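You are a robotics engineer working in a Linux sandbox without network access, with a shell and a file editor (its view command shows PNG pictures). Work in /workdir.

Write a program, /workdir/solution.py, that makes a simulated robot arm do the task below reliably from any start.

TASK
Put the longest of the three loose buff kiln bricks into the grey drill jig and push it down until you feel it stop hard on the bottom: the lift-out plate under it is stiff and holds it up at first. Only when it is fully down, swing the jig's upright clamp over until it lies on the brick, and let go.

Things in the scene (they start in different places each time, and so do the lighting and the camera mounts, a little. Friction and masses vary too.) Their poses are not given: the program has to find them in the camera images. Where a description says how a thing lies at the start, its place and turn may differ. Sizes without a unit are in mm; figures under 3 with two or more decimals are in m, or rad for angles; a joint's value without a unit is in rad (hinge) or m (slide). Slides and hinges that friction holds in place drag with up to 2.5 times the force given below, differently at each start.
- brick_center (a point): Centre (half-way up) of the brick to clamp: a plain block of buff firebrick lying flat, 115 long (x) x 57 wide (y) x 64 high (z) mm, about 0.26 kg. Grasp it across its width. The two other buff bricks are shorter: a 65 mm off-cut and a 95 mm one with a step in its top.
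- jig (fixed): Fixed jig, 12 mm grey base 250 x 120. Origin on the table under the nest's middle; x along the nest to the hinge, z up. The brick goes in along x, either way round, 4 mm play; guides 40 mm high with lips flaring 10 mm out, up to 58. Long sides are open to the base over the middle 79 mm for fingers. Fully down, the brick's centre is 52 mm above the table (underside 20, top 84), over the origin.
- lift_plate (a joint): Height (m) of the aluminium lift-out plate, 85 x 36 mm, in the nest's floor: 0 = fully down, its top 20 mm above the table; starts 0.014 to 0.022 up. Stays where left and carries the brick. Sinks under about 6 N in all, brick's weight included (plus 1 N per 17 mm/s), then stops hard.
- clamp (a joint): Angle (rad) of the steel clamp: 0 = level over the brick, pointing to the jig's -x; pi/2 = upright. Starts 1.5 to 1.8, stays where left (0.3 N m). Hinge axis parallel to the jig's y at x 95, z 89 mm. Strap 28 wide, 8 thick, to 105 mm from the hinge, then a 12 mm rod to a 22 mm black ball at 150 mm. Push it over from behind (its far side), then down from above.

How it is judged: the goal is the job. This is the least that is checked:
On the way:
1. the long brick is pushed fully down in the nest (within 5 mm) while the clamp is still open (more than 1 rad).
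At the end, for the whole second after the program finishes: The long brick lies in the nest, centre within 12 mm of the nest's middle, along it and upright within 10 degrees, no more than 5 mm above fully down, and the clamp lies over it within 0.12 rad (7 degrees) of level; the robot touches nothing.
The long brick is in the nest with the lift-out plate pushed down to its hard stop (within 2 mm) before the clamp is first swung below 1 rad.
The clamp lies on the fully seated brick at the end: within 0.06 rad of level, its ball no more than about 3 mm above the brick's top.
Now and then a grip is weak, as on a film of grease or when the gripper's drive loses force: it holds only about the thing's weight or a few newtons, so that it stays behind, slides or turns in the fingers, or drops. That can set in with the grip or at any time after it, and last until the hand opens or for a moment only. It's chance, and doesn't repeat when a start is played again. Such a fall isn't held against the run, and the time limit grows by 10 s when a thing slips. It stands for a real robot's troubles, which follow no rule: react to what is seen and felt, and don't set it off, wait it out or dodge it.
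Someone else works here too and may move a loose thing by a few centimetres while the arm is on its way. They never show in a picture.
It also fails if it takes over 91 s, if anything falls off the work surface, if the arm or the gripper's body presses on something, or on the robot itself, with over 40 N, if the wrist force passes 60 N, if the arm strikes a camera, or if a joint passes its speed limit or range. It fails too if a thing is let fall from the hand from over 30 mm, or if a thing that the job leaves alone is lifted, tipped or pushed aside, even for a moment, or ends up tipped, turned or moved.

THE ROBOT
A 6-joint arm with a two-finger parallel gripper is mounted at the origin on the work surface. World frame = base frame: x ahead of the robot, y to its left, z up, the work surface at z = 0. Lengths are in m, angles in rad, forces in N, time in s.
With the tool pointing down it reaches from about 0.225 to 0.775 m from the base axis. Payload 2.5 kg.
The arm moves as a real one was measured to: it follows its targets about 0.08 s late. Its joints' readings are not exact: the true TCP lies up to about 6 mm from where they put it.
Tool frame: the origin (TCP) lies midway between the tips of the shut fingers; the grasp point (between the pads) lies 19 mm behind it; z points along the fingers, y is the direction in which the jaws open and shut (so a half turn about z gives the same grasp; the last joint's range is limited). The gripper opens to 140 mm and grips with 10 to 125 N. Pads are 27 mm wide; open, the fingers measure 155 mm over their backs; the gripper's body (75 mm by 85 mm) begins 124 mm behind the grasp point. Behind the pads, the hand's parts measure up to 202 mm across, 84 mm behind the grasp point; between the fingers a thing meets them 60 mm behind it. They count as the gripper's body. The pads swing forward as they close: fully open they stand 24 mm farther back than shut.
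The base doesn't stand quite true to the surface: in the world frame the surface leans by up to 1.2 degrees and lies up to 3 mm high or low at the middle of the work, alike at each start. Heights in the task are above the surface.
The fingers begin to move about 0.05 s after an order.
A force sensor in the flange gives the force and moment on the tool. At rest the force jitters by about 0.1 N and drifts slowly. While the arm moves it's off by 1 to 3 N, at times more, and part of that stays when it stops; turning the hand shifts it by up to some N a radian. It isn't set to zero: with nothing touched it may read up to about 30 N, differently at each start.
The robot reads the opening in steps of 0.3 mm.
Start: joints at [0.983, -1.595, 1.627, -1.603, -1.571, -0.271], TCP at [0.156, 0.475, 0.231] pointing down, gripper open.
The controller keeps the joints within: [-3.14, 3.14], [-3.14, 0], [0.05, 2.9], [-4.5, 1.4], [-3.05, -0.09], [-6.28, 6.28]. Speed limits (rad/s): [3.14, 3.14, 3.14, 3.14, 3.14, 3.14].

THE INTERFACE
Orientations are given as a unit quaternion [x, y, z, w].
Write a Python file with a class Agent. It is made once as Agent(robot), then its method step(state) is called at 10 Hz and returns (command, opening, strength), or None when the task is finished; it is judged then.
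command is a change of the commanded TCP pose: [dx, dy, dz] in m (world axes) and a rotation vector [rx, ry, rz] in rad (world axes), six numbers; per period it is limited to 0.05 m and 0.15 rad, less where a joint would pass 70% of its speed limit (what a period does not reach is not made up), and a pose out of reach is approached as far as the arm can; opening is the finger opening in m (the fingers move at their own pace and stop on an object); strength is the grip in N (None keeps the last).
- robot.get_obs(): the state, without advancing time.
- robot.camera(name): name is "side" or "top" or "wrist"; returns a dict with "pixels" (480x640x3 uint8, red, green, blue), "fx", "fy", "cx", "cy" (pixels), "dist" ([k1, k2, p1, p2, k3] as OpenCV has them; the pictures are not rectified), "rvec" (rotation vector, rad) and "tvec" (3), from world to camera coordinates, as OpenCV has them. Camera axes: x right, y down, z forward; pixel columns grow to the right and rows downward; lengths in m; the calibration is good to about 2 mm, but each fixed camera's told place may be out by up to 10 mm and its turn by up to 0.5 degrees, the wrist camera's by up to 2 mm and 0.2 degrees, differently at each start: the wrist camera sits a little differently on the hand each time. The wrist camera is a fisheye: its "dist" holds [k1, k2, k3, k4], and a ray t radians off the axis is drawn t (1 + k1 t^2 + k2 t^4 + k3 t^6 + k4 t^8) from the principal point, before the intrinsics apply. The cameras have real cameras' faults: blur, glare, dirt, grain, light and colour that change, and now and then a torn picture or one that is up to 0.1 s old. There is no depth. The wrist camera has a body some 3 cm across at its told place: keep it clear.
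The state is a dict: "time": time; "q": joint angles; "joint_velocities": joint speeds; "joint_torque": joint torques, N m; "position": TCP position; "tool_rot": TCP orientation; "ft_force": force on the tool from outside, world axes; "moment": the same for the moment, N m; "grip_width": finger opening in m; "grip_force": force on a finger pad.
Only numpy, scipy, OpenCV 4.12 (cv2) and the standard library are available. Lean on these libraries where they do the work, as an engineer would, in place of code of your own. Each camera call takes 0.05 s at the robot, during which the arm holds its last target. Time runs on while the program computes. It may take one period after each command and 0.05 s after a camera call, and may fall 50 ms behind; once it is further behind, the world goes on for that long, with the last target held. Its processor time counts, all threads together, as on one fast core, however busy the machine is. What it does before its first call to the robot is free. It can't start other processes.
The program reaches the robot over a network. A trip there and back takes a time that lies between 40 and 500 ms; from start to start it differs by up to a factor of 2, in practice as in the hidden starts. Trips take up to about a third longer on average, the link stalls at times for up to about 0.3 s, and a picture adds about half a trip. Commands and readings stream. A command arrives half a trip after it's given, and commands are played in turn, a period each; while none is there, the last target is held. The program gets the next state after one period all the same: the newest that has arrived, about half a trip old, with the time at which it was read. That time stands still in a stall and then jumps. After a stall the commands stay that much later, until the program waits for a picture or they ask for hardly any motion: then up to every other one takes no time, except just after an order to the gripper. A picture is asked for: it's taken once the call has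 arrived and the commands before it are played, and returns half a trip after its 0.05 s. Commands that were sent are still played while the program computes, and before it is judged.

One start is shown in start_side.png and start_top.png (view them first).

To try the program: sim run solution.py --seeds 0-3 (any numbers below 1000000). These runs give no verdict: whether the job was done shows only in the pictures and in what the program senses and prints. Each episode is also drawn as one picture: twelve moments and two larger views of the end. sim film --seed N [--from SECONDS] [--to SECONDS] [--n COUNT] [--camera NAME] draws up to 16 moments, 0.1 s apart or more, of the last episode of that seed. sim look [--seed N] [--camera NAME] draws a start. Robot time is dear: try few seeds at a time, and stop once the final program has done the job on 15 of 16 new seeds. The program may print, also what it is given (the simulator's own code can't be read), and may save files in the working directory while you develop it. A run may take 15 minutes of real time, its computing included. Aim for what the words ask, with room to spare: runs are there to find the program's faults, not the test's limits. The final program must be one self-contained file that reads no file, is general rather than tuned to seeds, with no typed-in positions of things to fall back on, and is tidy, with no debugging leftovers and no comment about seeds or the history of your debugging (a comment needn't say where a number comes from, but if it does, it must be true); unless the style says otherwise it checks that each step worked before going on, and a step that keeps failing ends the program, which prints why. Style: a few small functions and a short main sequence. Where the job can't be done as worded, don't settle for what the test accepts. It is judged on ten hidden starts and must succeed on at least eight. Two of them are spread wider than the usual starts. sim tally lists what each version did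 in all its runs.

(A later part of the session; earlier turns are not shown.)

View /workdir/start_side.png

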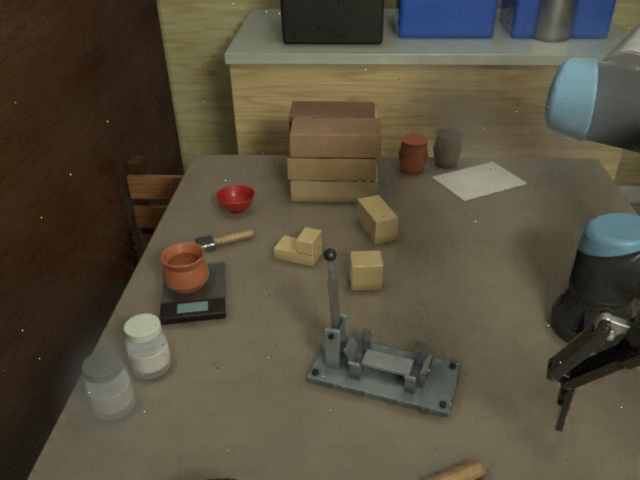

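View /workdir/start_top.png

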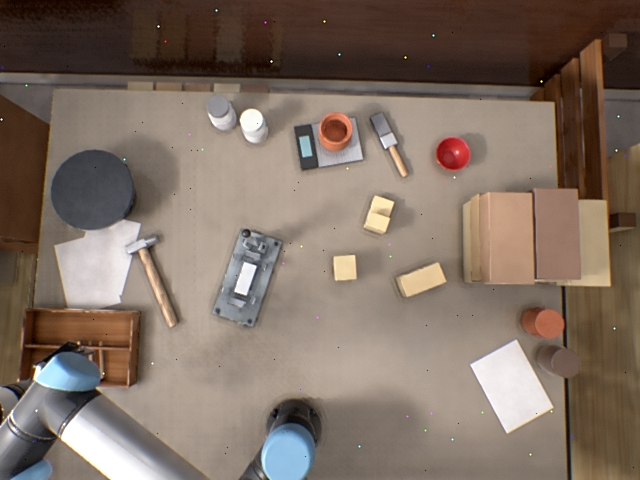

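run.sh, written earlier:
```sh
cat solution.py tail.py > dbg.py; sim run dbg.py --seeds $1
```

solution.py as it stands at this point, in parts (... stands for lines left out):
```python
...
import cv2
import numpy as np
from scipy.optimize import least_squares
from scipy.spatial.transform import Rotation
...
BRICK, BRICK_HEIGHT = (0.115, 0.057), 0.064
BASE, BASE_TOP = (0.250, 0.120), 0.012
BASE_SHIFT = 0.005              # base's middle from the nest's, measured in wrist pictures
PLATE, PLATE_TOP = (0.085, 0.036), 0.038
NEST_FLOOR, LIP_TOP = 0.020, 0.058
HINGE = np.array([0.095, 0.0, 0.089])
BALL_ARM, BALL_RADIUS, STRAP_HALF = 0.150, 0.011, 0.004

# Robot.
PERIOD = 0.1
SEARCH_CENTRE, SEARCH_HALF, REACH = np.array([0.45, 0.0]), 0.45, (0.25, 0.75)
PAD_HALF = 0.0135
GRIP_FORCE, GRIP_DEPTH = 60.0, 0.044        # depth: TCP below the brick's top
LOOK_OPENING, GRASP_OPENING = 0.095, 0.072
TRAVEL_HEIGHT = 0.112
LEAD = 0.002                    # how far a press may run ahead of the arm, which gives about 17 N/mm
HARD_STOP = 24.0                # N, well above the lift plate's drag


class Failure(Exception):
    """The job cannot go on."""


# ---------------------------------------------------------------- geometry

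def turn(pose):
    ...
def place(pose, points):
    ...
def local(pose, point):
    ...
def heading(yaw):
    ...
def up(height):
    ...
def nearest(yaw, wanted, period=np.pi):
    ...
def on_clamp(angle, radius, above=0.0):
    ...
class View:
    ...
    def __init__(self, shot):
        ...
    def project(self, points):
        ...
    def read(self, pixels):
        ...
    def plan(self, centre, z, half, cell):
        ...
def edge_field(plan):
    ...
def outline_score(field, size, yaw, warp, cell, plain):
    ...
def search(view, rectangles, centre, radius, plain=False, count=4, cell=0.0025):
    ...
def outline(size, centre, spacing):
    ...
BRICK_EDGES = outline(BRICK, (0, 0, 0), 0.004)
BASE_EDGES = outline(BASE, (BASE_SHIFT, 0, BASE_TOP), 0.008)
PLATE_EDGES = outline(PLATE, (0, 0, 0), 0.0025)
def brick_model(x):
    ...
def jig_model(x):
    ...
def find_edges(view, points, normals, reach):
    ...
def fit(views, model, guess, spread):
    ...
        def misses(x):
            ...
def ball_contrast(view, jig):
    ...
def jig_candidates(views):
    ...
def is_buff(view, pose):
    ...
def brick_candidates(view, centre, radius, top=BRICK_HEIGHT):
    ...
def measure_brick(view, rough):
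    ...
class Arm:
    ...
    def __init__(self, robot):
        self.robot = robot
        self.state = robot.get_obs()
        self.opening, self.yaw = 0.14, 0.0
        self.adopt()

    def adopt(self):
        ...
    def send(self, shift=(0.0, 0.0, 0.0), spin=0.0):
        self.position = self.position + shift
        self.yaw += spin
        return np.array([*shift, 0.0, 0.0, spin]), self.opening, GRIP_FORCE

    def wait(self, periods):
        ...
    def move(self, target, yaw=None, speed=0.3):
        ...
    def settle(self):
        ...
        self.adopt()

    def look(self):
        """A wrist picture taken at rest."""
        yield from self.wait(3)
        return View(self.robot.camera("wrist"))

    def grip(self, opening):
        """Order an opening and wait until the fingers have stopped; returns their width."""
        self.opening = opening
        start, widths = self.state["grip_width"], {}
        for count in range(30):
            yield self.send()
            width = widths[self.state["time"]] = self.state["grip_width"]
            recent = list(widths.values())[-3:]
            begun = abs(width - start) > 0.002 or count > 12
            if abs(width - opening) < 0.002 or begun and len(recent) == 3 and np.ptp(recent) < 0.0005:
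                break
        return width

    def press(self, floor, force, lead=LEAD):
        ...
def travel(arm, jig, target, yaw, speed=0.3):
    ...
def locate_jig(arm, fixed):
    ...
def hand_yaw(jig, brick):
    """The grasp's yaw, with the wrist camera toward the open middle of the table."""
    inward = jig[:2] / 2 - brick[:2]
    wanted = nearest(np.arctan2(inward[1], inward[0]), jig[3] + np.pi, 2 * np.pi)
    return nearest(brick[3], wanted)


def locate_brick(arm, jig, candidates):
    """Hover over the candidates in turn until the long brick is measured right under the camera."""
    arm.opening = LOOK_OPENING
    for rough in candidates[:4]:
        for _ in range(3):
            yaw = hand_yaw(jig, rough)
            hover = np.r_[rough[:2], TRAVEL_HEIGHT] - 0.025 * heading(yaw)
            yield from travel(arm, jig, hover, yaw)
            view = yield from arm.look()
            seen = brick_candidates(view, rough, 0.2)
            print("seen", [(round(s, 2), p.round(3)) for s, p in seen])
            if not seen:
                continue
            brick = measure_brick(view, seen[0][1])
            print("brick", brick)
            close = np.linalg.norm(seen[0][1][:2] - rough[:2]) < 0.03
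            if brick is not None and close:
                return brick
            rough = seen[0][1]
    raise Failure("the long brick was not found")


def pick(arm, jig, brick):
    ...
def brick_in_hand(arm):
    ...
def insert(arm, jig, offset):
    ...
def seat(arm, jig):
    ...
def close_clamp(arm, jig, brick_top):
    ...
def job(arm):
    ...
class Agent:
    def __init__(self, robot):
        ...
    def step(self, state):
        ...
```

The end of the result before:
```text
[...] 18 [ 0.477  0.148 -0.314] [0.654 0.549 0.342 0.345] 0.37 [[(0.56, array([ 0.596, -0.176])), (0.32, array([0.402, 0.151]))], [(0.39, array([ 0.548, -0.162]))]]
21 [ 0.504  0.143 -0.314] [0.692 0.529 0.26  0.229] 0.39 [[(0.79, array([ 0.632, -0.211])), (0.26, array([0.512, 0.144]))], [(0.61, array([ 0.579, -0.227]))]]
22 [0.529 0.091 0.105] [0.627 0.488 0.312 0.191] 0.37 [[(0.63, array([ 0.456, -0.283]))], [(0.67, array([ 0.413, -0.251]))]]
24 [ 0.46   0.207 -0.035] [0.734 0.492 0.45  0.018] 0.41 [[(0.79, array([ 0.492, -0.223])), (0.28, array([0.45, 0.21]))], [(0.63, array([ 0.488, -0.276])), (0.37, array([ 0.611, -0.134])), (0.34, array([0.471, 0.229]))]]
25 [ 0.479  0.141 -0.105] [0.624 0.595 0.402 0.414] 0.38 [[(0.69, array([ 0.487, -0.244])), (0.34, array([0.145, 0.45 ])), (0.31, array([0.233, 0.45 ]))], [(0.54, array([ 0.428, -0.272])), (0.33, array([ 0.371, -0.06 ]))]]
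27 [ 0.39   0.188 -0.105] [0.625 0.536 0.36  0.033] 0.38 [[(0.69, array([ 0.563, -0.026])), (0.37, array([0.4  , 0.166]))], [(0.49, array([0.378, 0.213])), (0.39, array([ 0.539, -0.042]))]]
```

```bash
cd /workdir; bash run.sh 1
```

```text
seed 1: ran (49.52 s, 0.78 s of it while the program computed)
  peaks (forces smoothed over 0.04 s; joint_speed as a share of its limit): {'wrist_N': 35.36, 'joint_speed': 0.61}
  printed:
    5.6 jig [ 0.4917  0.1022 -0.0064  0.2818 -0.0021 -0.0191  0.      0.0364] [0.33 0.47 0.94 0.87 1.   1.   1.   1.  ]
    8.6 seen [(0.64, array([ 0.385, -0.219,  0.064, -0.454,  0.   ,  0.   ]))]
    8.6 brick [ 0.3831 -0.2177  0.0684 -0.4646 -0.     -0.     -0.0006 -0.    ]
    14.7 width 0.0556
    15.7 in hand [ 0.0003  0.0005 -0.0038] [-0.0006  0.0124  0.     -0.0003 -0.    ] [1.   0.93 0.82 1.  ]
    19.1 in hand [ 0.0006  0.0009 -0.0042] [-0.001   0.027   0.     -0.0006 -0.0001] [1.   0.93 0.89 1.  ]
    31.5 insert 0.04680876370676257 [-0.0001 -0.      0.0468]
    32.9 in nest (array([ 0.0012, -0.0001,  0.0885]), np.float64(-0.008679576103938658))
    36.0 seat 0.005863261521053709
    47.2 clamp 0.03367107093134869
    47.5 data/r_4f4e.pkl
seed 1 drawn, picture: /workdir/pics/film_3_1.png
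1 run
```

View /workdir/pics/film_3_1.png

```bash
cd /workdir; cat > show.py <<'E'
import pickle,sys,cv2,numpy as np
np.set_printoptions(precision=1,suppress=True,linewidth=200)
p,l=pickle.load(open(f'data/r_{sys.argv[1]}.pkl','rb'))
W=[]
for n,c,s in p:
    if n=='wrist':
        w=cv2.resize(c['pixels'][130:330,220:420,::-1],None,fx=2,fy=2,interpolation=cv2.INTER_CUBIC); cv2.putText(w,'%.1f'%s['time'],(5,20),0,.7,(0,0,255),2); W.append(w)
W+=[W[0]*0]*(-len(W)%4)
cv2.imwrite('m.png',np.vstack([np.hstack(W[i:i+4]) for i in range(0,len(W),4)]))
if len(sys.argv)>2:
  f0=l[0][0]['ft_force']
  for st,c,q in l[::int(sys.argv[4])]:
    if float(sys.argv[2])<st['time']<float(sys.argv[3]): print('%.2f'%st['time'],st['position']*1e3,(q-st['position'])*1e3,st['ft_force']-f0,'%.1f %.1f'%(st['grip_width']*1e3,st['grip_force']))
E
python3 show.py 4f4e 8 48 3
```

View /workdir/m.png

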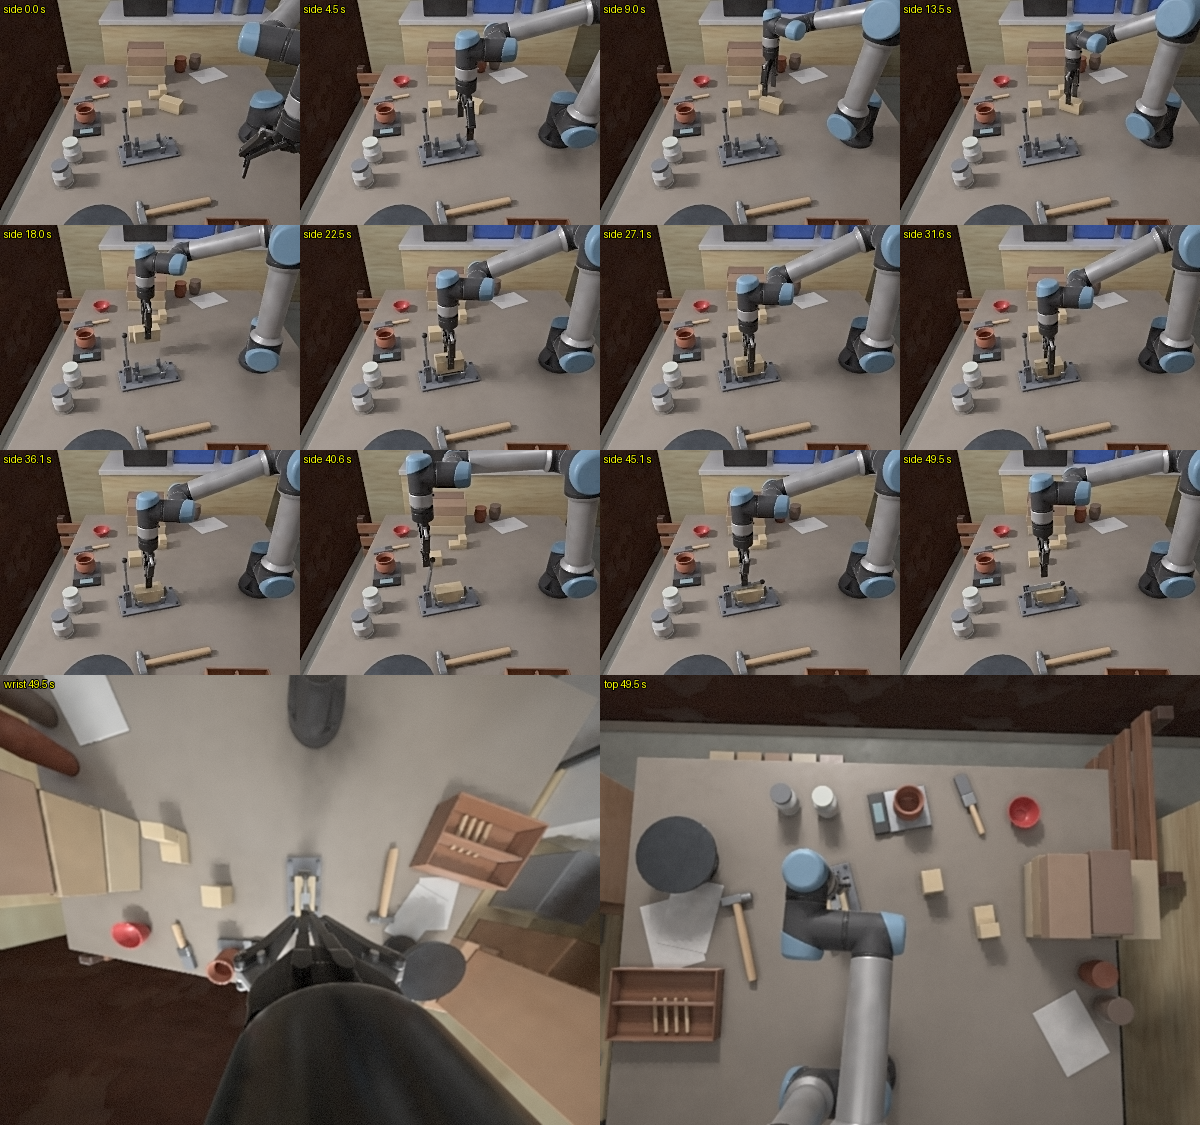

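```text
8.24 [ 446.4 -136.8  112.1] [-49.1 -73.9  -0.1] [ 0.1  7.7 -1. ] 95.1 0.0
8.53 [ 409.5 -192.6  112.1] [-12.2 -18.1  -0.1] [ 0.3  5.  -0.8] 95.1 0.0
9.28 [ 397.3 -210.7  112. ] [ -9.2  -4.5 -26.3] [1.3 5.9 0. ] 95.1 0.0
9.63 [ 393.3 -212.7  100.6] [-10.3  -5.  -29.2] [-0.   4.5 -1.3] 72.0 0.0
9.92 [ 385.5 -216.6   78.3] [-2.5 -1.2 -6.9] [ 0.9  5.2 -0.8] 72.0 0.0
10.22 [ 383.1 -217.8   71.4] [ 0.   0.  -1.6] [2.  5.  0.5] 72.0 0.0
10.52 [ 383.1 -217.8   71.3] [-0.   0.  -2.5] [2.1 4.8 0.8] 72.0 0.0
10.82 [ 383.1 -217.7   69.2] [-0.  -0.  -2.5] [1.7 5.4 0.3] 72.0 0.0
11.13 [ 383.1 -217.8   68.2] [-0.   0.  -2.5] [ 1.9  5.3 -0. ] 72.0 0.0
11.41 [ 383.  -217.8   66.5] [ 0.   0.  -2.5] [ 1.9  4.9 -0.1] 72.0 0.0
11.73 [ 383.1 -217.8   65.2] [-0.   0.  -2.5] [ 1.7  4.7 -0.4] 72.0 0.0
12.03 [ 383.  -217.8   63.8] [ 0.   0.  -2.5] [1.8 4.3 0. ] 72.0 0.0
12.34 [ 383.  -217.7   62. ] [ 0.  -0.  -2.5] [1.6 4.6 0.4] 72.0 0.0
12.62 [ 383.1 -217.8   61. ] [-0.   0.  -2.5] [1.3 5.4 1.4] 72.0 0.0
12.93 [ 383.  -217.7   59.2] [ 0.   0.  -2.4] [1.5 5.2 0.5] 72.0 0.0
13.22 [ 383.1 -217.8   58.4] [-0.   0.  -2.5] [1.3 5.  0.6] 72.0 0.0
13.51 [ 383.  -217.7   56.5] [ 0.  -0.  -5.2] [1.5 5.6 1.2] 72.0 0.0
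13.80 [ 383.1 -217.7   55.4] [ -0.   -0.  -27.9] [ 2.1  5.2 -0.1] 72.0 0.0
14.07 [ 383.2 -217.9   48.6] [ -0.1   0.1 -24.3] [1.5 5.5 0.8] 72.0 0.0
14.43 [ 383.  -217.7   25. ] [ 0.1 -0.1 -0.6] [ 1.2  5.6 -1.2] 69.8 0.0
14.72 [ 383.3 -217.9   24.7] [-0.3  0.2  4.7] [1.6 7.1 6.8] 55.6 61.3
15.02 [ 383.3 -217.9   24.7] [-0.3  0.2 55.4] [1.7 6.9 6.7] 55.6 61.3
15.30 [ 382.7 -217.4   36.9] [ 0.3 -0.3 79.5] [ 1.   5.6 -4.8] 55.6 60.5
15.62 [ 383.1 -217.8   94.6] [-0.   0.1 21.8] [ 0.2  5.3 -2.3] 55.6 60.5
16.41 [ 382.9 -217.6  116.2] [12.  16.5  0.2] [ 0.3  4.8 -2.8] 55.6 60.5
16.70 [ 385.3 -214.4  116.2] [38.4 53.6  0.2] [ 0.6  4.4 -2.9] 55.6 60.5
17.03 [ 407.1 -183.9  116.1] [52.1 72.9  0.2] [ 1.7  5.5 -2.4] 55.6 60.6
17.35 [ 442.2 -134.9  116.2] [49.2 68.9  0.2] [ 0.6  5.1 -4.4] 55.6 60.6
17.62 [473.4 -91.1 116.2] [36.6 51.3  0.2] [-1.1  7.1 -3.6] 55.6 60.7
17.93 [501.4 -51.6 116.1] [ 8.  28.3 -0.9] [-0.3  7.4 -2.8] 55.6 60.7
18.24 [511.  -35.8 115.9] [-9.4 67.9 -5. ] [-0.2  6.3 -2.1] 55.6 60.7
18.51 [507.2  -8.7 113.9] [-13.4  96.4  -7.2] [-1.5  6.5 -2.7] 55.6 60.6
18.81 [499.9  44.2 109.9] [-8.2 58.  -4.3] [-1.   6.9 -2.4] 55.6 60.6
19.13 [492.4  96.1 105.9] [-0.6  6.2 -3.2] [-1.5  7.1 -3. ] 55.6 60.6
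19.95 [491.6 102.2 105.3] [  0.5   0.9 -24.8] [-0.2  6.4 -2.6] 55.6 60.6
20.23 [491.7 102.6  94.7] [  0.4   0.6 -17.1] [-0.9  7.4 -1.2] 55.6 60.6
20.52 [491.7 103.2  77.9] [ 0.3  0.  -0.3] [-0.8  6.9 -2.6] 55.6 60.6
20.82 [491.9 103.2  77.4] [0.2 0.  0.2] [-0.5  6.  -1.7] 55.6 60.6
21.16 [491.9 103.2  77.4] [ 0.2 -0.  -2. ] [-0.5  6.  -1.7] 55.6 60.6
21.45 [491.9 103.2  76.6] [ 0.2 -0.  -2. ] [-0.8  6.4 -1.8] 55.6 60.6
21.76 [491.9 103.2  75.1] [ 0.2  0.  -2. ] [-0.8  6.9 -1.9] 55.6 60.6
22.06 [491.9 103.2  74. ] [ 0.2 -0.  -2. ] [-0.9  6.6 -2.7] 55.6 60.6
22.36 [491.9 103.2  72.6] [ 0.2 -0.  -2. ] [-0.8  6.7 -2.1] 55.6 60.6
22.66 [491.9 103.2  71.2] [ 0.2  0.  -2. ] [-0.9  7.1 -1.9] 55.6 60.6
22.96 [491.9 103.2  70. ] [ 0.2 -0.  -2. ] [-0.5  7.6 -1.7] 55.6 60.6
23.27 [491.9 103.2  68.4] [ 0.2  0.  -2. ] [-0.3  7.3 -2.3] 55.6 60.6
23.48 [491.9 103.2  67.8] [ 0.2 -0.  -2. ] [-0.6  7.2 -2. ] 55.6 60.6
23.84 [491.9 103.2  65.9] [ 0.2 -0.  -2. ] [-0.2  6.5 -2.4] 55.6 60.6
24.15 [491.9 103.2  64.8] [ 0.2  0.  -2. ] [-1.   7.  -2.3] 55.6 60.6
24.44 [491.9 103.2  63.5] [ 0.2 -0.  -2. ] [-1.1  7.2 -2.5] 55.6 60.6
24.75 [491.9 103.2  62. ] [ 0.2 -0.  -2. ] [-0.5  7.6 -2.8] 55.6 60.6
25.02 [491.9 103.2  61.1] [ 0.2  0.  -2. ] [-0.3  7.  -2.2] 55.6 60.6
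25.35 [491.9 103.2  59.4] [ 0.2 -0.  -2. ] [-0.6  7.2 -2.4] 55.6 60.6
25.59 [491.9 103.2  58.8] [ 0.2  0.  -2. ] [-0.7  7.5 -2.3] 55.6 60.6
25.94 [491.9 103.2  57. ] [ 0.2  0.  -2. ] [-0.4  7.4 -2.2] 55.6 60.6
26.24 [492.1 103.2  56.3] [ 0. -0. -2.] [-3.2  7.7  8.7] 55.6 61.4
26.56 [492.1 103.2  55.1] [ 0. -0. -2.] [-3.8  7.   8.3] 55.6 61.5
26.80 [492.1 103.2  54.3] [ 0. -0. -2.] [-4.1  6.6  9.5] 55.6 61.5
27.17 [492.1 103.2  53.2] [ 0.  0. -2.] [-3.7  6.8  8.7] 55.6 61.5
27.46 [492.  103.2  52.1] [ 0.  0. -2.] [-4.1  7.   8.3] 55.6 61.5
27.73 [492.  103.2  51.4] [-0.  0. -2.] [-4.1  7.   8.8] 55.6 61.5
28.07 [492.1 103.2  50.2] [-0.  0. -2.] [-3.4  7.1  8.9] 55.6 61.5
28.29 [492.1 103.2  49.6] [-0.  0. -2.] [-2.9  6.8  8.9] 55.6 61.5
28.58 [492.  103.2  48.5] [ 0.  0. -2.] [-3.2  6.5  8.6] 55.6 61.5
28.96 [492.  103.1  47.4] [-0.   0.1 -2. ] [-3.1  7.   8.3] 55.6 61.5
29.23 [492.1 103.1  46.6] [-0.   0.1 -2. ] [-3.   7.2  8.4] 55.6 61.5
29.55 [492.1 103.1  45.4] [-0.   0.1 -2. ] [-3.2  7.3  9.2] 55.6 61.5
29.87 [492.  103.1  44.6] [ 0.   0.1 -2. ] [-3.4  6.8  9.4] 55.6 61.5
30.14 [492.  103.1  43.6] [-0.   0.1 -2. ] [-4.1  6.6  9. ] 55.6 61.5
30.42 [492.1 103.1  42.7] [-0.1  0.1 -2. ] [-3.3  7.4  8.8] 55.6 61.5
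30.72 [492.1 103.1  41.8] [-0.   0.1 -2. ] [-3.2  7.6  8.8] 55.6 61.5
31.05 [492.1 103.1  40.8] [-0.   0.1 -2. ] [-3.4  6.8  8.5] 55.6 61.5
31.30 [492.3 103.1  40.5] [-0.4  0.1 -2. ] [-6.6  6.4 21. ] 55.6 62.6
31.66 [492.9 103.2  40.3] [-1.   0.1  0.1] [-10.3   6.6  33.8] 55.6 63.9
31.96 [492.4 103.1  40.7] [-0.5  0.1 -0.3] [-1.2  6.5 -0.4] 57.8 0.6
32.22 [491.9 103.2  40.4] [-0.1 -0.5 32.6] [-1.   7.   0.3] 82.0 0.0
32.55 [491.7 103.1  44.8] [ 0.  -0.9 60.8] [-1.   6.7 -2.1] 82.0 0.0
32.86 [492.  102.5  87. ] [-0.2 -0.3 18.6] [-0.7  6.9  1.6] 82.0 0.0
33.61 [491.7 102.2 105.6] [-0.  0. -0.] [-1.3  6.8 -0.2] 82.0 0.0
33.97 [491.7 102.2 105.6] [0. 0. 0.] [-1.1  6.7 -0.6] 43.1 0.0
34.27 [491.7 102.2 105.6] [ -0.    0.  -10.5] [-1.2  7.1 -0.2] 0.0 0.0
34.58 [491.8 102.2 104.4] [ -0.1   0.  -19.8] [-1.1  6.9  1.1] 0.0 0.0
34.84 [491.6 102.2  88.4] [ 0.1  0.  -3.8] [-0.7  6.4 -0.6] 0.0 0.0
35.15 [491.7 102.2  84.6] [ 0.  -0.  -1.6] [-0.7  6.9  0.9] 0.0 0.0
35.48 [491.8 102.2  84.3] [-0.  0. -2.] [-1.   7.2  1.4] 0.0 0.0
35.77 [492.2 102.1  83.5] [-0.5  0.1 -2. ] [-5.4  7.1 16.6] 0.0 7.9
36.02 [492.5 102.1  83.4] [-0.8  0.1  5. ] [-9.4  6.9 29. ] 0.0 14.3
36.38 [492.3 102.1  83.6] [-0.6  0.1 57.9] [-3.9  6.7 11.1] 0.0 5.1
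36.63 [491.5 102.2  98.3] [ 0.3 -0.  96.1] [-1.9  7.1 -1.8] -0.0 0.0
36.94 [491.9 102.2 159. ] [ 5.5  1.7 54.8] [-1.6  7.8 -0.2] -0.0 0.0
37.24 [492.  102.3 198.6] [22.8  6.6 58.5] [-1.2  6.4 -0.1] -0.0 0.0
37.57 [503.6 105.6 229.2] [21.5  6.2 42.3] [-0.9  7.7 -0. ] -0.0 0.0
37.86 [518.8 109.9 266.6] [57.1 16.6  4.8] [-0.4  6.8  0.5] -0.0 0.0
38.17 [539.4 116.  271.8] [97.  28.1 -0.4] [-1.5  6.8 -0.2] -0.0 0.0
38.45 [594.1 131.7 271.4] [59.  17.2 -4.2] [-1.   9.  -0.5] -0.0 0.0
38.77 [646.  146.8 271.3] [  7.1   2.1 -42. ] [0.3 7.5 1. ] -0.0 0.0
38.92 [653.  148.8 269.7] [ -2.2  -0.6 -55.2] [-0.8  6.8  0.3] -0.0 0.0
39.37 [653.1 148.9 228.2] [-28.4  -8.2 -13.1] [-0.7  7.5  2.2] -0.0 0.0
39.67 [650.1 148.  214.3] [-56.6 -16.3   1.5] [-0.5  7.4  0.3] -0.0 0.0
39.98 [623.7 140.4 215.1] [-45.9 -13.2  -4.5] [-0.8  6.4 -1. ] -0.0 0.0
40.27 [595.  132.2 216.1] [-34.8 -10.1 -24. ] [ 3.   8.9 -0.6] 0.0 1.8
40.57 [579.1 127.4 211.5] [-30.4  -8.7 -39.9] [2.5 7.5 2.7] 0.0 1.6
40.88 [561.1 122.1 192.9] [-22.6  -6.4 -37.1] [1.6 8.3 7.2] -0.0 2.4
41.17 [549.4 118.7 172.4] [-22.4  -6.3 -29.5] [2.1 7.6 7.2] -0.0 2.6
41.46 [539.7 115.9 157.1] [-21.5  -6.1 -29.1] [-0.5  6.9  9.8] -0.0 2.8
41.75 [528.3 112.6 144.7] [-16.   -4.5 -33.1] [-1.5  6.4  8.5] -0.0 2.7
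42.07 [518.6 109.8 128.9] [ -7.6  -2.  -21.1] [-3.1  5.1  7.3] -0.0 2.6
42.33 [513.2 108.2 114.7] [-2.1 -0.4 -6.9] [-2.8  5.4  7. ] -0.0 2.6
42.67 [511.1 107.8 107.7] [-0.   0.  -0.7] [-1.2  7.3 -0.1] 0.0 0.0
42.93 [511.1 107.8 107.9] [-0.  -0.  -2.1] [-1.3  6.7 -0.8] 0.0 0.0
43.25 [511.1 107.8 106.6] [-0.  0. -2.] [-3.3  7.4  5. ] 0.0 2.4
43.54 [511.  107.7 106. ] [ 0.  0. -2.] [-3.5  6.9  5.2] 0.0 2.4
43.88 [510.9 107.7 104.5] [ 0.2  0.1 -2. ] [-4.2  5.5  5.8] -0.0 2.5
44.16 [510.9 107.7 103.8] [ 0.2  0.1 -2. ] [-4.3  5.5  6.3] -0.0 2.5
44.42 [510.8 107.7 102.6] [ 0.2  0.1 -2. ] [-4.9  6.2  5.5] -0.0 2.5
44.77 [510.8 107.6 101.4] [ 0.2  0.1 -2. ] [-4.7  5.6  4.4] -0.0 2.5
45.08 [510.8 107.6 100.5] [ 0.2  0.2 -2. ] [-5.   5.5  5.3] -0.0 2.5
45.38 [510.8 107.6  99.2] [ 0.2  0.2 -2. ] [-4.3  5.6  5.8] -0.0 2.5
45.67 [510.7 107.6  98.3] [ 0.2  0.2 -2. ] [-5.1  5.2  5.4] -0.0 2.5
45.98 [510.7 107.6  97.1] [ 0.2  0.2 -2. ] [-5.2  5.3  5.8] -0.0 2.5
46.18 [510.7 107.6  96.4] [ 0.1  0.2 -2. ] [-5.8  4.9  5.1] -0.0 2.5
46.58 [510.7 107.6  95.5] [0.  0.2 0. ] [-11.3   4.4  19.2] 0.0 9.1
46.86 [510.8 107.5  95.2] [-0.   0.3 25.3] [-15.9   4.7  31.6] 0.0 15.3
47.14 [510.7 107.8  97.8] [ 0.1  0.  47.7] [-0.6  7.5 -1.2] 0.0 0.0
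47.46 [510.8 107.8 129.4] [-0.1 -0.  16.1] [-0.3  6.6  1.8] 0.0 0.0
```

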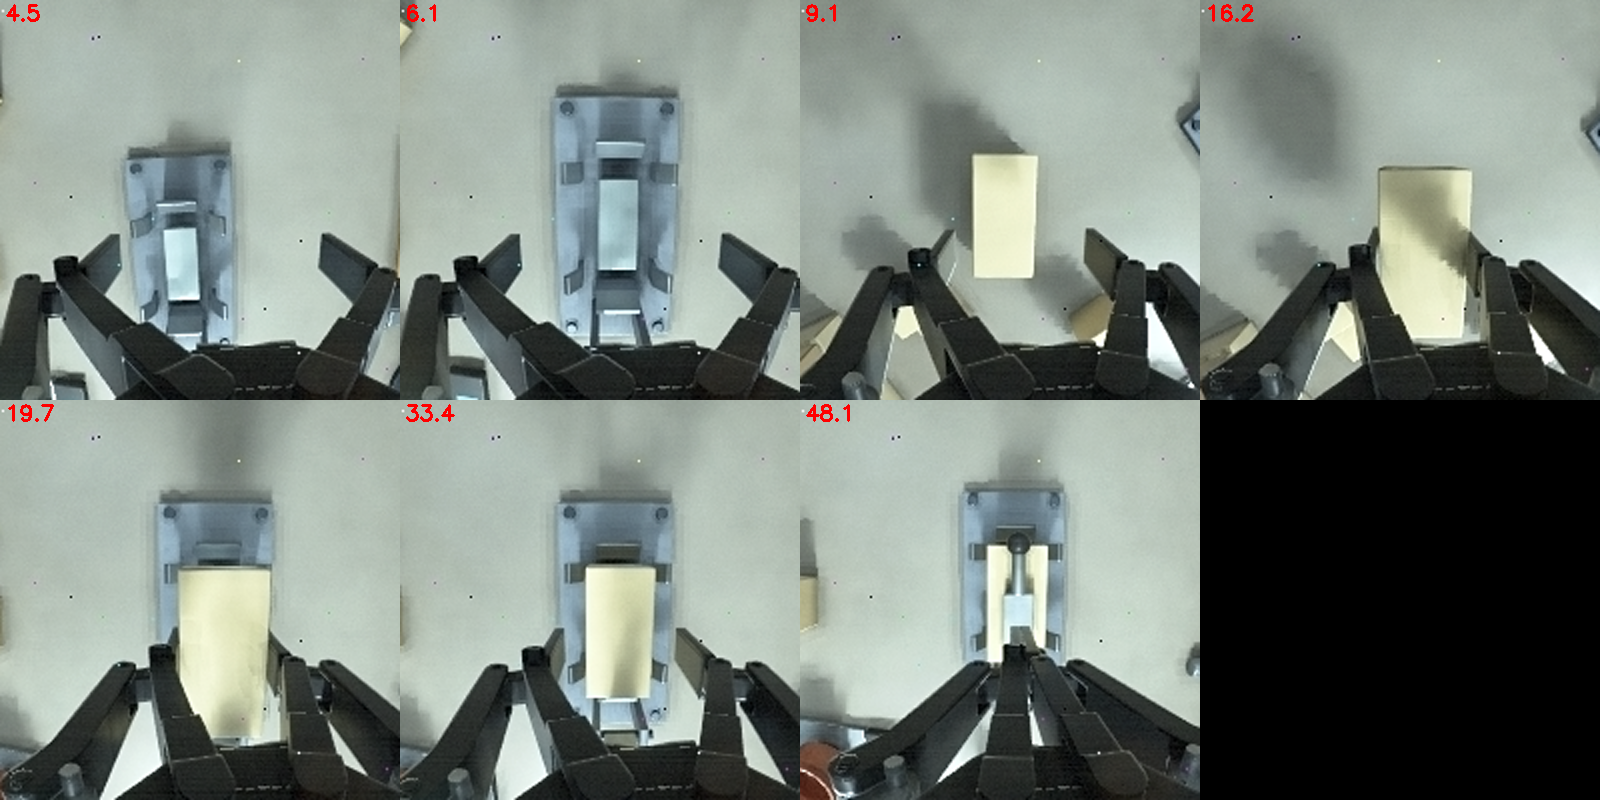

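```bash
cd /workdir; python3 - <<'E'
s=open('solution.py').read()
a=s.index('def locate_brick'); b=s.index('class Agent')
s=s[:a]+'''def locate_brick(arm, jig, rough):
    """Hover over a rough pose, following what is seen, until the long brick is measured under the camera."""
    arm.opening = LOOK_OPENING
    for _ in range(3):
        yaw = hand_yaw(jig, rough)
        hover = np.r_[rough[:2], rough[2] - BRICK_HEIGHT + TRAVEL_HEIGHT] - 0.025 * heading(yaw)
        yield from travel(arm, jig, hover, yaw)
        view = yield from arm.look()
        seen = brick_candidates(view, rough, 0.2, rough[2])
        print("seen", [(round(s, 2), p.round(3)) for s, p in seen])
        if seen:
            close = np.linalg.norm(seen[0][1][:2] - rough[:2]) < 0.025
            rough = seen[0][1]
            brick = measure_brick(view, rough)
            print("brick", brick)
            if brick is not None and close:
                return brick
    return None


def find_brick(arm, jig, views):
    """Try the likeliest places in the fixed cameras' views."""
    seen = [found for view in views for found in brick_candidates(view, SEARCH_CENTRE, SEARCH_HALF)]
    for _, rough in sorted(seen, key=lambda found: -found[0])[:3]:
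        brick = yield from locate_brick(arm, jig, rough)
        if brick is not None:
            return brick
    raise Failure("the long brick is not seen lying flat")


def in_nest(jig, brick):
    x, y, _ = local(jig, brick[:3])
    return abs(x) < 0.008 and abs(y) < 0.007 and abs(nearest(brick[3], jig[3]) - jig[3]) < 0.08


def pick(arm, jig, brick):
    """Grasp the brick across its width and lift it. Returns whether the fingers closed on it."""
    top = brick[:3]
    arm.opening = GRASP_OPENING
    yield from arm.move(top + up(0.003), hand_yaw(jig, brick))
    held = (yield from arm.press(top[2] - 0.012, 8, lead=0.0025)) is None
    if held:
        yield from arm.move(top - up(GRIP_DEPTH), speed=0.1)
        width = yield from arm.grip(0.0)
        print("width", width)
        held = abs(width - BRICK[1]) < 0.004
        if not held:
            yield from arm.grip(GRASP_OPENING)
    yield from arm.move(np.r_[arm.position[:2], top[2] - BRICK_HEIGHT + TRAVEL_HEIGHT], speed=0.2)
    return held


def brick_in_hand(arm):
    """Where the middle of the held brick's top lies from the TCP, or None if it has slipped."""
    guess = np.r_[arm.position + up(GRIP_DEPTH), arm.yaw, 0, 0, 0, 0]
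    spread = np.array([0.005, 0.005, 0.01, 0.005, 0.05, 0.002, 0.0005, 0.0002])
    for _ in range(2):
        view = yield from arm.look()
        brick, support = fit([view], brick_model, guess, spread)
        x, y, z = local(guess, brick[:3])
        print("in hand", local(guess, brick[:3]).round(4), (brick - guess)[3:].round(4), support.round(2), arm.state["grip_force"], arm.state["grip_width"])
        if arm.empty():
            break
        if support[0] > 0.5 and support.mean() > 0.6 and max(abs(x), abs(z)) < 0.01 and abs(brick[4]) < 0.1:
            return brick[:3] - arm.position
    return None


def set_down(arm, jig, spot):
    """Put a slipped brick down at a free spot, held so lightly that the table can level it."""
    if np.linalg.norm(arm.position[:2] - spot[:2]) > 0.02:
        yield from arm.move(arm.position + up(0.03))
        yield from travel(arm, jig, np.r_[spot[:2], arm.position[2]], hand_yaw(jig, spot), CARRY_SPEED)
    arm.strength = LIGHT_GRIP
    yield from arm.wait(3)
    yield from arm.move(spot[:3] - up(GRIP_DEPTH - 0.008), speed=0.08)
    yield from arm.grip(GRASP_OPENING)
    arm.strength = GRIP_FORCE
    yield from arm.move(np.r_[spot[:2], TRAVEL_HEIGHT])


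def insert(arm, jig, offset):
    """Lower the held brick into the nest, push it to the stop and let go."""
    under = BRICK_HEIGHT - GRIP_DEPTH
    centre = jig[:3] - offset * (1, 1, 0)
    yield from arm.move(centre + up(LIP_TOP + under + 0.008), speed=0.1)
    z = yield from arm.press(jig[2] + NEST_FLOOR + under - 0.008, HARD_STOP)
    print("insert", z and z - jig[2], arm.position - centre)
    yield from arm.grip(GRASP_OPENING + 0.01)
    yield from arm.move(np.r_[arm.position[:2], jig[2] + TRAVEL_HEIGHT + 0.02])


def transfer(arm, jig, brick, spot):
    """Try to take the brick into the nest. Returns the rough pose in which to look for it next."""
    if not (yield from pick(arm, jig, brick)):
        print("The fingers did not close on the brick.")
        return brick
    last, offset = brick.copy(), (yield from brick_in_hand(arm))
    if offset is not None:
        for command in travel(arm, jig, place(jig, up(TRAVEL_HEIGHT)), jig[3] + np.pi, CARRY_SPEED):
            yield command
            if not arm.empty():
                last[:2], last[3] = arm.state["position"][:2], arm.yaw
        offset = yield from brick_in_hand(arm)
    if offset is not None:
        yield from insert(arm, jig, offset)
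        return np.r_[place(jig, up(NEST_FLOOR + BRICK_HEIGHT)), jig[3:]]
    if arm.empty():
        print("The brick dropped out of the fingers.")
        return last
    print("The brick slipped in the fingers.")
    yield from set_down(arm, jig, spot)
    return spot


def seat(arm, jig, brick):
    """Press on the brick with the shut fingertips. Returns its top's height if it stops on the bottom."""
    seated = jig[2] + NEST_FLOOR + BRICK_HEIGHT
    yield from arm.grip(0.0)
    yield from arm.move(np.r_[jig[:2], brick[2] + 0.008])
    top = yield from arm.press(seated - 0.012, HARD_STOP)
    print("seat", top and top - seated, top and top - brick[2])
    yield from arm.move(arm.position + up(0.03))
    return top if top is not None and top < seated + 0.012 else None


def load_jig(arm, jig, views):
    """Get the brick into the nest and fully down. Returns the height of its top."""
    brick = spot = yield from find_brick(arm, jig, views)
    for _ in range(6):
        if in_nest(jig, brick):
            top = yield from seat(arm, jig, brick)
            if top is not None:
                return top
            print("The brick did not stop on the nest's bottom.")
        rough = yield from transfer(arm, jig, brick, spot)
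        brick = yield from locate_brick(arm, jig, rough)
        if brick is None:
            brick = yield from find_brick(arm, jig, arm.fixed_views())
    raise Failure("the brick could not be seated")


def close_clamp(arm, jig):
    """Push the clamp over from behind, then press it down until it stops on the brick."""
    radius, pad = 0.09, np.array([PAD_HALF, 0, 0])
    level = jig[2] + HINGE[2] + STRAP_HALF
    arc = [on_clamp(a, np.interp(a, (0.9, 1.45), (radius, 0.128)), STRAP_HALF) + pad
           for a in np.linspace(1.45, 0.12, 22)]
    for _ in range(2):
        for point in ((0.02, 0, 0.272), (0.168, 0, 0.272), (0.168, 0, 0.215)):
            yield from arm.move(place(jig, point))
        yield from arm.move(place(jig, arc[0]), speed=0.12)
        for point in arc[1:]:
            yield arm.send(place(jig, point) - arm.position)
        yield from arm.move(arm.position + up(0.002))
        z = yield from arm.press(level - 0.003, CLAMP_STOP)
        yield from arm.move(arm.position + up(0.05))
        print("clamp", z and (z - level) / radius)
        if z is not None and (z - level) / radius < 0.06:
            return
    raise Failure("the clamp does not come to lie on the brick")


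def job(arm):
    views = arm.fixed_views()
    jig = yield from locate_jig(arm, views)
    brick_top = yield from load_jig(arm, jig, views)
    jig[2] = brick_top - BRICK_HEIGHT - NEST_FLOOR      # touch gives the height better than pictures do
    yield from close_clamp(arm, jig)
    yield from arm.settle()
    print("The brick is seated and the clamp lies on it.")


'''+s[b:]
s=s.replace('''self.opening, self.yaw = 0.14, 0.0''','''self.opening, self.strength, self.yaw = 0.14, GRIP_FORCE, 0.0''').replace('self.opening, GRIP_FORCE\n','self.opening, self.strength\n')
s=s.replace('''    def grip(self''','''    def fixed_views(self):
        return [View(self.robot.camera(name)) for name in ("top", "side")]

    def empty(self):
        """Whether fingers told to close have passed the brick's width."""
        return self.state["grip_width"] < BRICK[1] - 0.012

    def grip(self''')
s=s.replace('''GRIP_FORCE, GRIP_DEPTH = 60.0, 0.044        # depth: TCP below the brick's top''','''GRIP_FORCE, LIGHT_GRIP = 60.0, 10.0
GRIP_DEPTH = 0.044              # TCP below the brick's top''').replace('TRAVEL_HEIGHT = 0.112','TRAVEL_HEIGHT, CARRY_SPEED = 0.112, 0.22').replace('''lift plate's drag
''','''lift plate's drag
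CLAMP_STOP = 16.0               # N, well above the hinge's drag
''')
s=s.replace('''        return View(self.robot.camera("wrist"))''','''        view = View(self.robot.camera("wrist"))
        self.state = self.robot.get_obs()
        return view''')
open('solution.py','w').write(s)
E
bash run.sh 9-13
```

```text
seed 9: ran (44.41 s, 0.93 s of it while the program computed)
  peaks (forces smoothed over 0.04 s; joint_speed as a share of its limit): {'wrist_N': 33.97, 'joint_speed': 0.57}; upsets: ['brick was moved 22 mm at 6.6 s']
  printed:
    5.1 jig [ 0.5019  0.1951 -0.0029  0.1796  0.0009 -0.0089  0.0001  0.0371] [0.87 1.   0.9  0.97 1.   1.   1.   1.  ]
    7.7 seen [(0.7, array([ 0.484, -0.111,  0.064, -0.035,  0.   ,  0.   ]))]
    7.7 brick [ 0.4839 -0.1111  0.0618 -0.0307  0.     -0.     -0.0001  0.    ]
    8.7 seen [(0.78, array([ 0.484, -0.111,  0.064, -0.035,  0.   ,  0.   ]))]
    8.7 brick [ 0.4838 -0.111   0.0654 -0.0375 -0.     -0.     -0.0005 -0.    ]
    13.4 width 0.0556
    14.4 in hand [ 0.0005 -0.0013  0.0001] [-0.0011  0.0258  0.     -0.0004 -0.0001] [1.   0.36 0.54 0.96] 61.313806772232056 0.0556
    17.1 in hand [ 0.0012 -0.0009 -0.0011] [0.0009 0.0081 0.     0.0001 0.    ] [0.86 0.57 0.5  0.96] 61.33099436759949 0.0556
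    27.8 insert 0.04087417396305035 [-0.     -0.      0.0409]
    29.6 seen [(0.59, array([0.504, 0.196, 0.081, 0.175, 0.   , 0.   ]))]
    29.6 brick [ 0.5028  0.1963  0.0799  0.1772  0.     -0.     -0.0002 -0.    ]
    33.1 seat 0.0011837047923535238 0.002385033245265511
    42.6 clamp 0.033964430109515505
    42.9 The brick is seated and the clamp lies on it.
    42.9 data/r_5c7f.pkl
seed 10: ran (56.32 s, 0.94 s of it while the program computed)
  peaks (forces smoothed over 0.04 s; joint_speed as a share of its limit): {'wrist_N': 42.43, 'joint_speed': 0.6}
  printed:
    5.5 jig [ 0.4311  0.0521 -0.0049 -0.1924 -0.0041 -0.0014  0.0002  0.0348] [0.93 0.93 0.94 1.   1.   1.   1.   1.  ]
    9.4 seen [(0.75, array([ 0.466, -0.325,  0.064,  1.431,  0.   ,  0.   ])), (0.29, array([ 0.656, -0.171,  0.064, -0.105,  0.   ,  0.   ])), (0.23, array([ 0.465, -0.446,  0.064,  0.035,  0.   ,  0.   ]))]
    9.4 brick [ 0.4647 -0.3232  0.0678  1.4138  0.0001 -0.     -0.0005 -0.    ]
    15.6 width 0.0556
    16.6 in hand [ 0.0016  0.0014 -0.0018] [-0.0019  0.0524 -0.     -0.0003 -0.    ] [1.   0.64 0.64 1.  ] 61.49688720703125 0.0556
    20.2 in hand [ 0.0019  0.0006 -0.001 ] [-0.0021  0.0525  0.     -0.0005 -0.0001] [1.   0.71 0.68 1.  ] 61.51407480239868 0.0556
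    37.2 insert 0.03304933654403723 [-0.    -0.     0.033]
    39.3 seen [(0.67, array([ 0.432,  0.055,  0.079, -0.175,  0.   ,  0.   ])), (0.22, array([ 0.532,  0.108,  0.079, -0.384,  0.   ,  0.   ]))]
    39.3 brick [ 0.4306  0.0523  0.083  -0.1868 -0.     -0.     -0.0005 -0.    ]
    44.1 seat 0.005141593592768098 0.0011731057723777943
    54.2 clamp 0.034906926802635393
    54.7 The brick is seated and the clamp lies on it.
    54.7 data/r_b1b5.pkl
seed 11: ran (57.62 s, 0.91 s of it while the program computed)
  peaks (forces smoothed over 0.04 s; joint_speed as a share of its limit): {'wrist_N': 30.43, 'joint_speed': 0.58}
  printed:
    5.1 jig [ 0.454   0.2386 -0.0066 -0.2665 -0.0056  0.0033  0.0006  0.0389] [0.87 1.   1.   0.94 1.   1.   1.   1.  ]
    9.7 seen [(0.76, array([ 0.638, -0.333,  0.064, -0.175,  0.   ,  0.   ]))]
    9.7 brick [ 0.6385 -0.3329  0.0643 -0.1647  0.      0.     -0.0002 -0.    ]
    15.3 width 0.055878
    16.4 in hand [ 0.0017 -0.0017 -0.0003] [-0.0015  0.0304  0.     -0.0004 -0.    ] [1.   0.86 0.79 1.  ] 62.068212032318115 0.055878
    21.6 in hand [ 0.0013 -0.0014  0.    ] [-0.0006  0.0254  0.     -0.0002 -0.    ] [1.   0.79 0.79 0.96] 62.02711343765259 0.055878
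    39.0 insert 0.04034487061928815 [-0.0002 -0.0001  0.0403]
    40.8 seen [(0.65, array([ 0.454,  0.239,  0.077, -0.244,  0.   ,  0.   ])), (0.32, array([ 0.396,  0.401,  0.077, -0.105,  0.   ,  0.   ]))]
    40.8 brick [ 0.4551  0.2392  0.0775 -0.2689 -0.     -0.     -0.0001 -0.    ]
    44.7 seat 0.0044974711535731016 0.004428033606647744
    55.0 clamp 0.034065176053773974
    56.0 The brick is seated and the clamp lies on it.
    56.0 data/r_2d0f.pkl
seed 12: ran (47.23 s, 0.86 s of it while the program computed)
  peaks (forces smoothed over 0.04 s; joint_speed as a share of its limit): {'wrist_N': 36.19, 'joint_speed': 0.59}
  printed:
    4.8 jig [ 0.4698  0.1964 -0.0029 -0.1765 -0.0007 -0.0066  0.0001  0.0409] [0.73 1.   0.9  0.97 1.   1.   1.   1.  ]
    7.6 seen [(0.68, array([ 0.438, -0.141,  0.064, -0.314,  0.   ,  0.   ])), (0.22, array([ 0.648, -0.195,  0.064,  0.175,  0.   ,  0.   ]))]
    7.6 brick [ 0.4381 -0.1419  0.0666 -0.3275 -0.     -0.     -0.0004 -0.    ]
    12.5 width 0.0556
    13.5 in hand [0.0006 0.     0.001 ] [-0.0034  0.0391 -0.     -0.0003 -0.    ] [1.   0.43 0.46 1.  ] 43.62225830554962 0.055878
    16.5 in hand [ 0.0033 -0.0007  0.0001] [-0.0066  0.0587  0.     -0.0005 -0.0001] [0.93 0.79 0.64 0.86] 43.6181902885437 0.055878
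    29.8 insert None [-0.      0.      0.0304]
    31.8 seen [(0.69, array([ 0.472,  0.196,  0.081, -0.175,  0.   ,  0.   ])), (0.2, array([ 0.568,  0.256,  0.081, -0.314,  0.   ,  0.   ]))]
    31.8 brick [ 0.4725  0.1959  0.0832 -0.1745 -0.     -0.     -0.0006 -0.    ]
    35.9 seat 0.0013660992335933209 -0.0007227449440387473
    45.3 clamp 0.03310637554776129
    45.7 The brick is seated and the clamp lies on it.
    45.7 data/r_f8ba.pkl
seed 13: ran (49.62 s, 0.92 s of it while the program computed)
  peaks (forces smoothed over 0.04 s; joint_speed as a share of its limit): {'wrist_N': 35.28, 'joint_speed': 0.58}; upsets: ['brick was moved 32 mm at 7.1 s']
  printed:
    4.7 jig [ 0.5195  0.2415 -0.0039 -0.1273 -0.0021 -0.0071  0.0003  0.0375] [0.73 1.   0.97 0.97 1.   1.   0.82 1.  ]
    8.9 seen [(0.67, array([ 0.551, -0.238,  0.064,  0.873,  0.   ,  0.   ]))]
    8.9 brick [ 0.5494 -0.2336  0.0742  0.867   0.      0.     -0.0002 -0.    ]
    10.1 seen [(0.73, array([ 0.549, -0.236,  0.064,  0.873,  0.   ,  0.   ]))]
    10.1 brick [ 0.5483 -0.2366  0.0688  0.8653  0.0001 -0.     -0.0004 -0.    ]
    15.0 width 0.0556
    16.0 in hand [ 0.0018 -0.0008 -0.0016] [-0.004   0.055   0.     -0.0004 -0.0001] [1.   0.64 0.71 1.  ] 61.75892114639282 0.0556
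    20.1 in hand [-0.0016 -0.0021 -0.0047] [-0.0013  0.0177 -0.     -0.0003 -0.    ] [1.   0.64 0.79 1.  ] 61.70359253883362 0.0556
    31.7 insert 0.04337591522097811 [-0.0001 -0.      0.0434]
    33.5 seen [(0.6, array([ 0.52 ,  0.241,  0.08 , -0.105,  0.   ,  0.   ]))]
    33.5 brick [ 0.5187  0.2415  0.0843 -0.1278 -0.     -0.     -0.0007 -0.    ]
    38.1 seat 0.0017242113067588993 -0.0025506307242360166
    47.7 clamp 0.034026297904002356
    48.0 The brick is seated and the clamp lies on it.
    48.0 data/r_7a79.pkl
seed 9 drawn, picture: /workdir/pics/film_8_9.png
seed 10 drawn, picture: /workdir/pics/film_8_10.png
seed 11 drawn, picture: /workdir/pics/film_8_11.png
seed 12 drawn, picture: /workdir/pics/film_8_12.png
seed 13 drawn, picture: /workdir/pics/film_8_13.png
5 run
```

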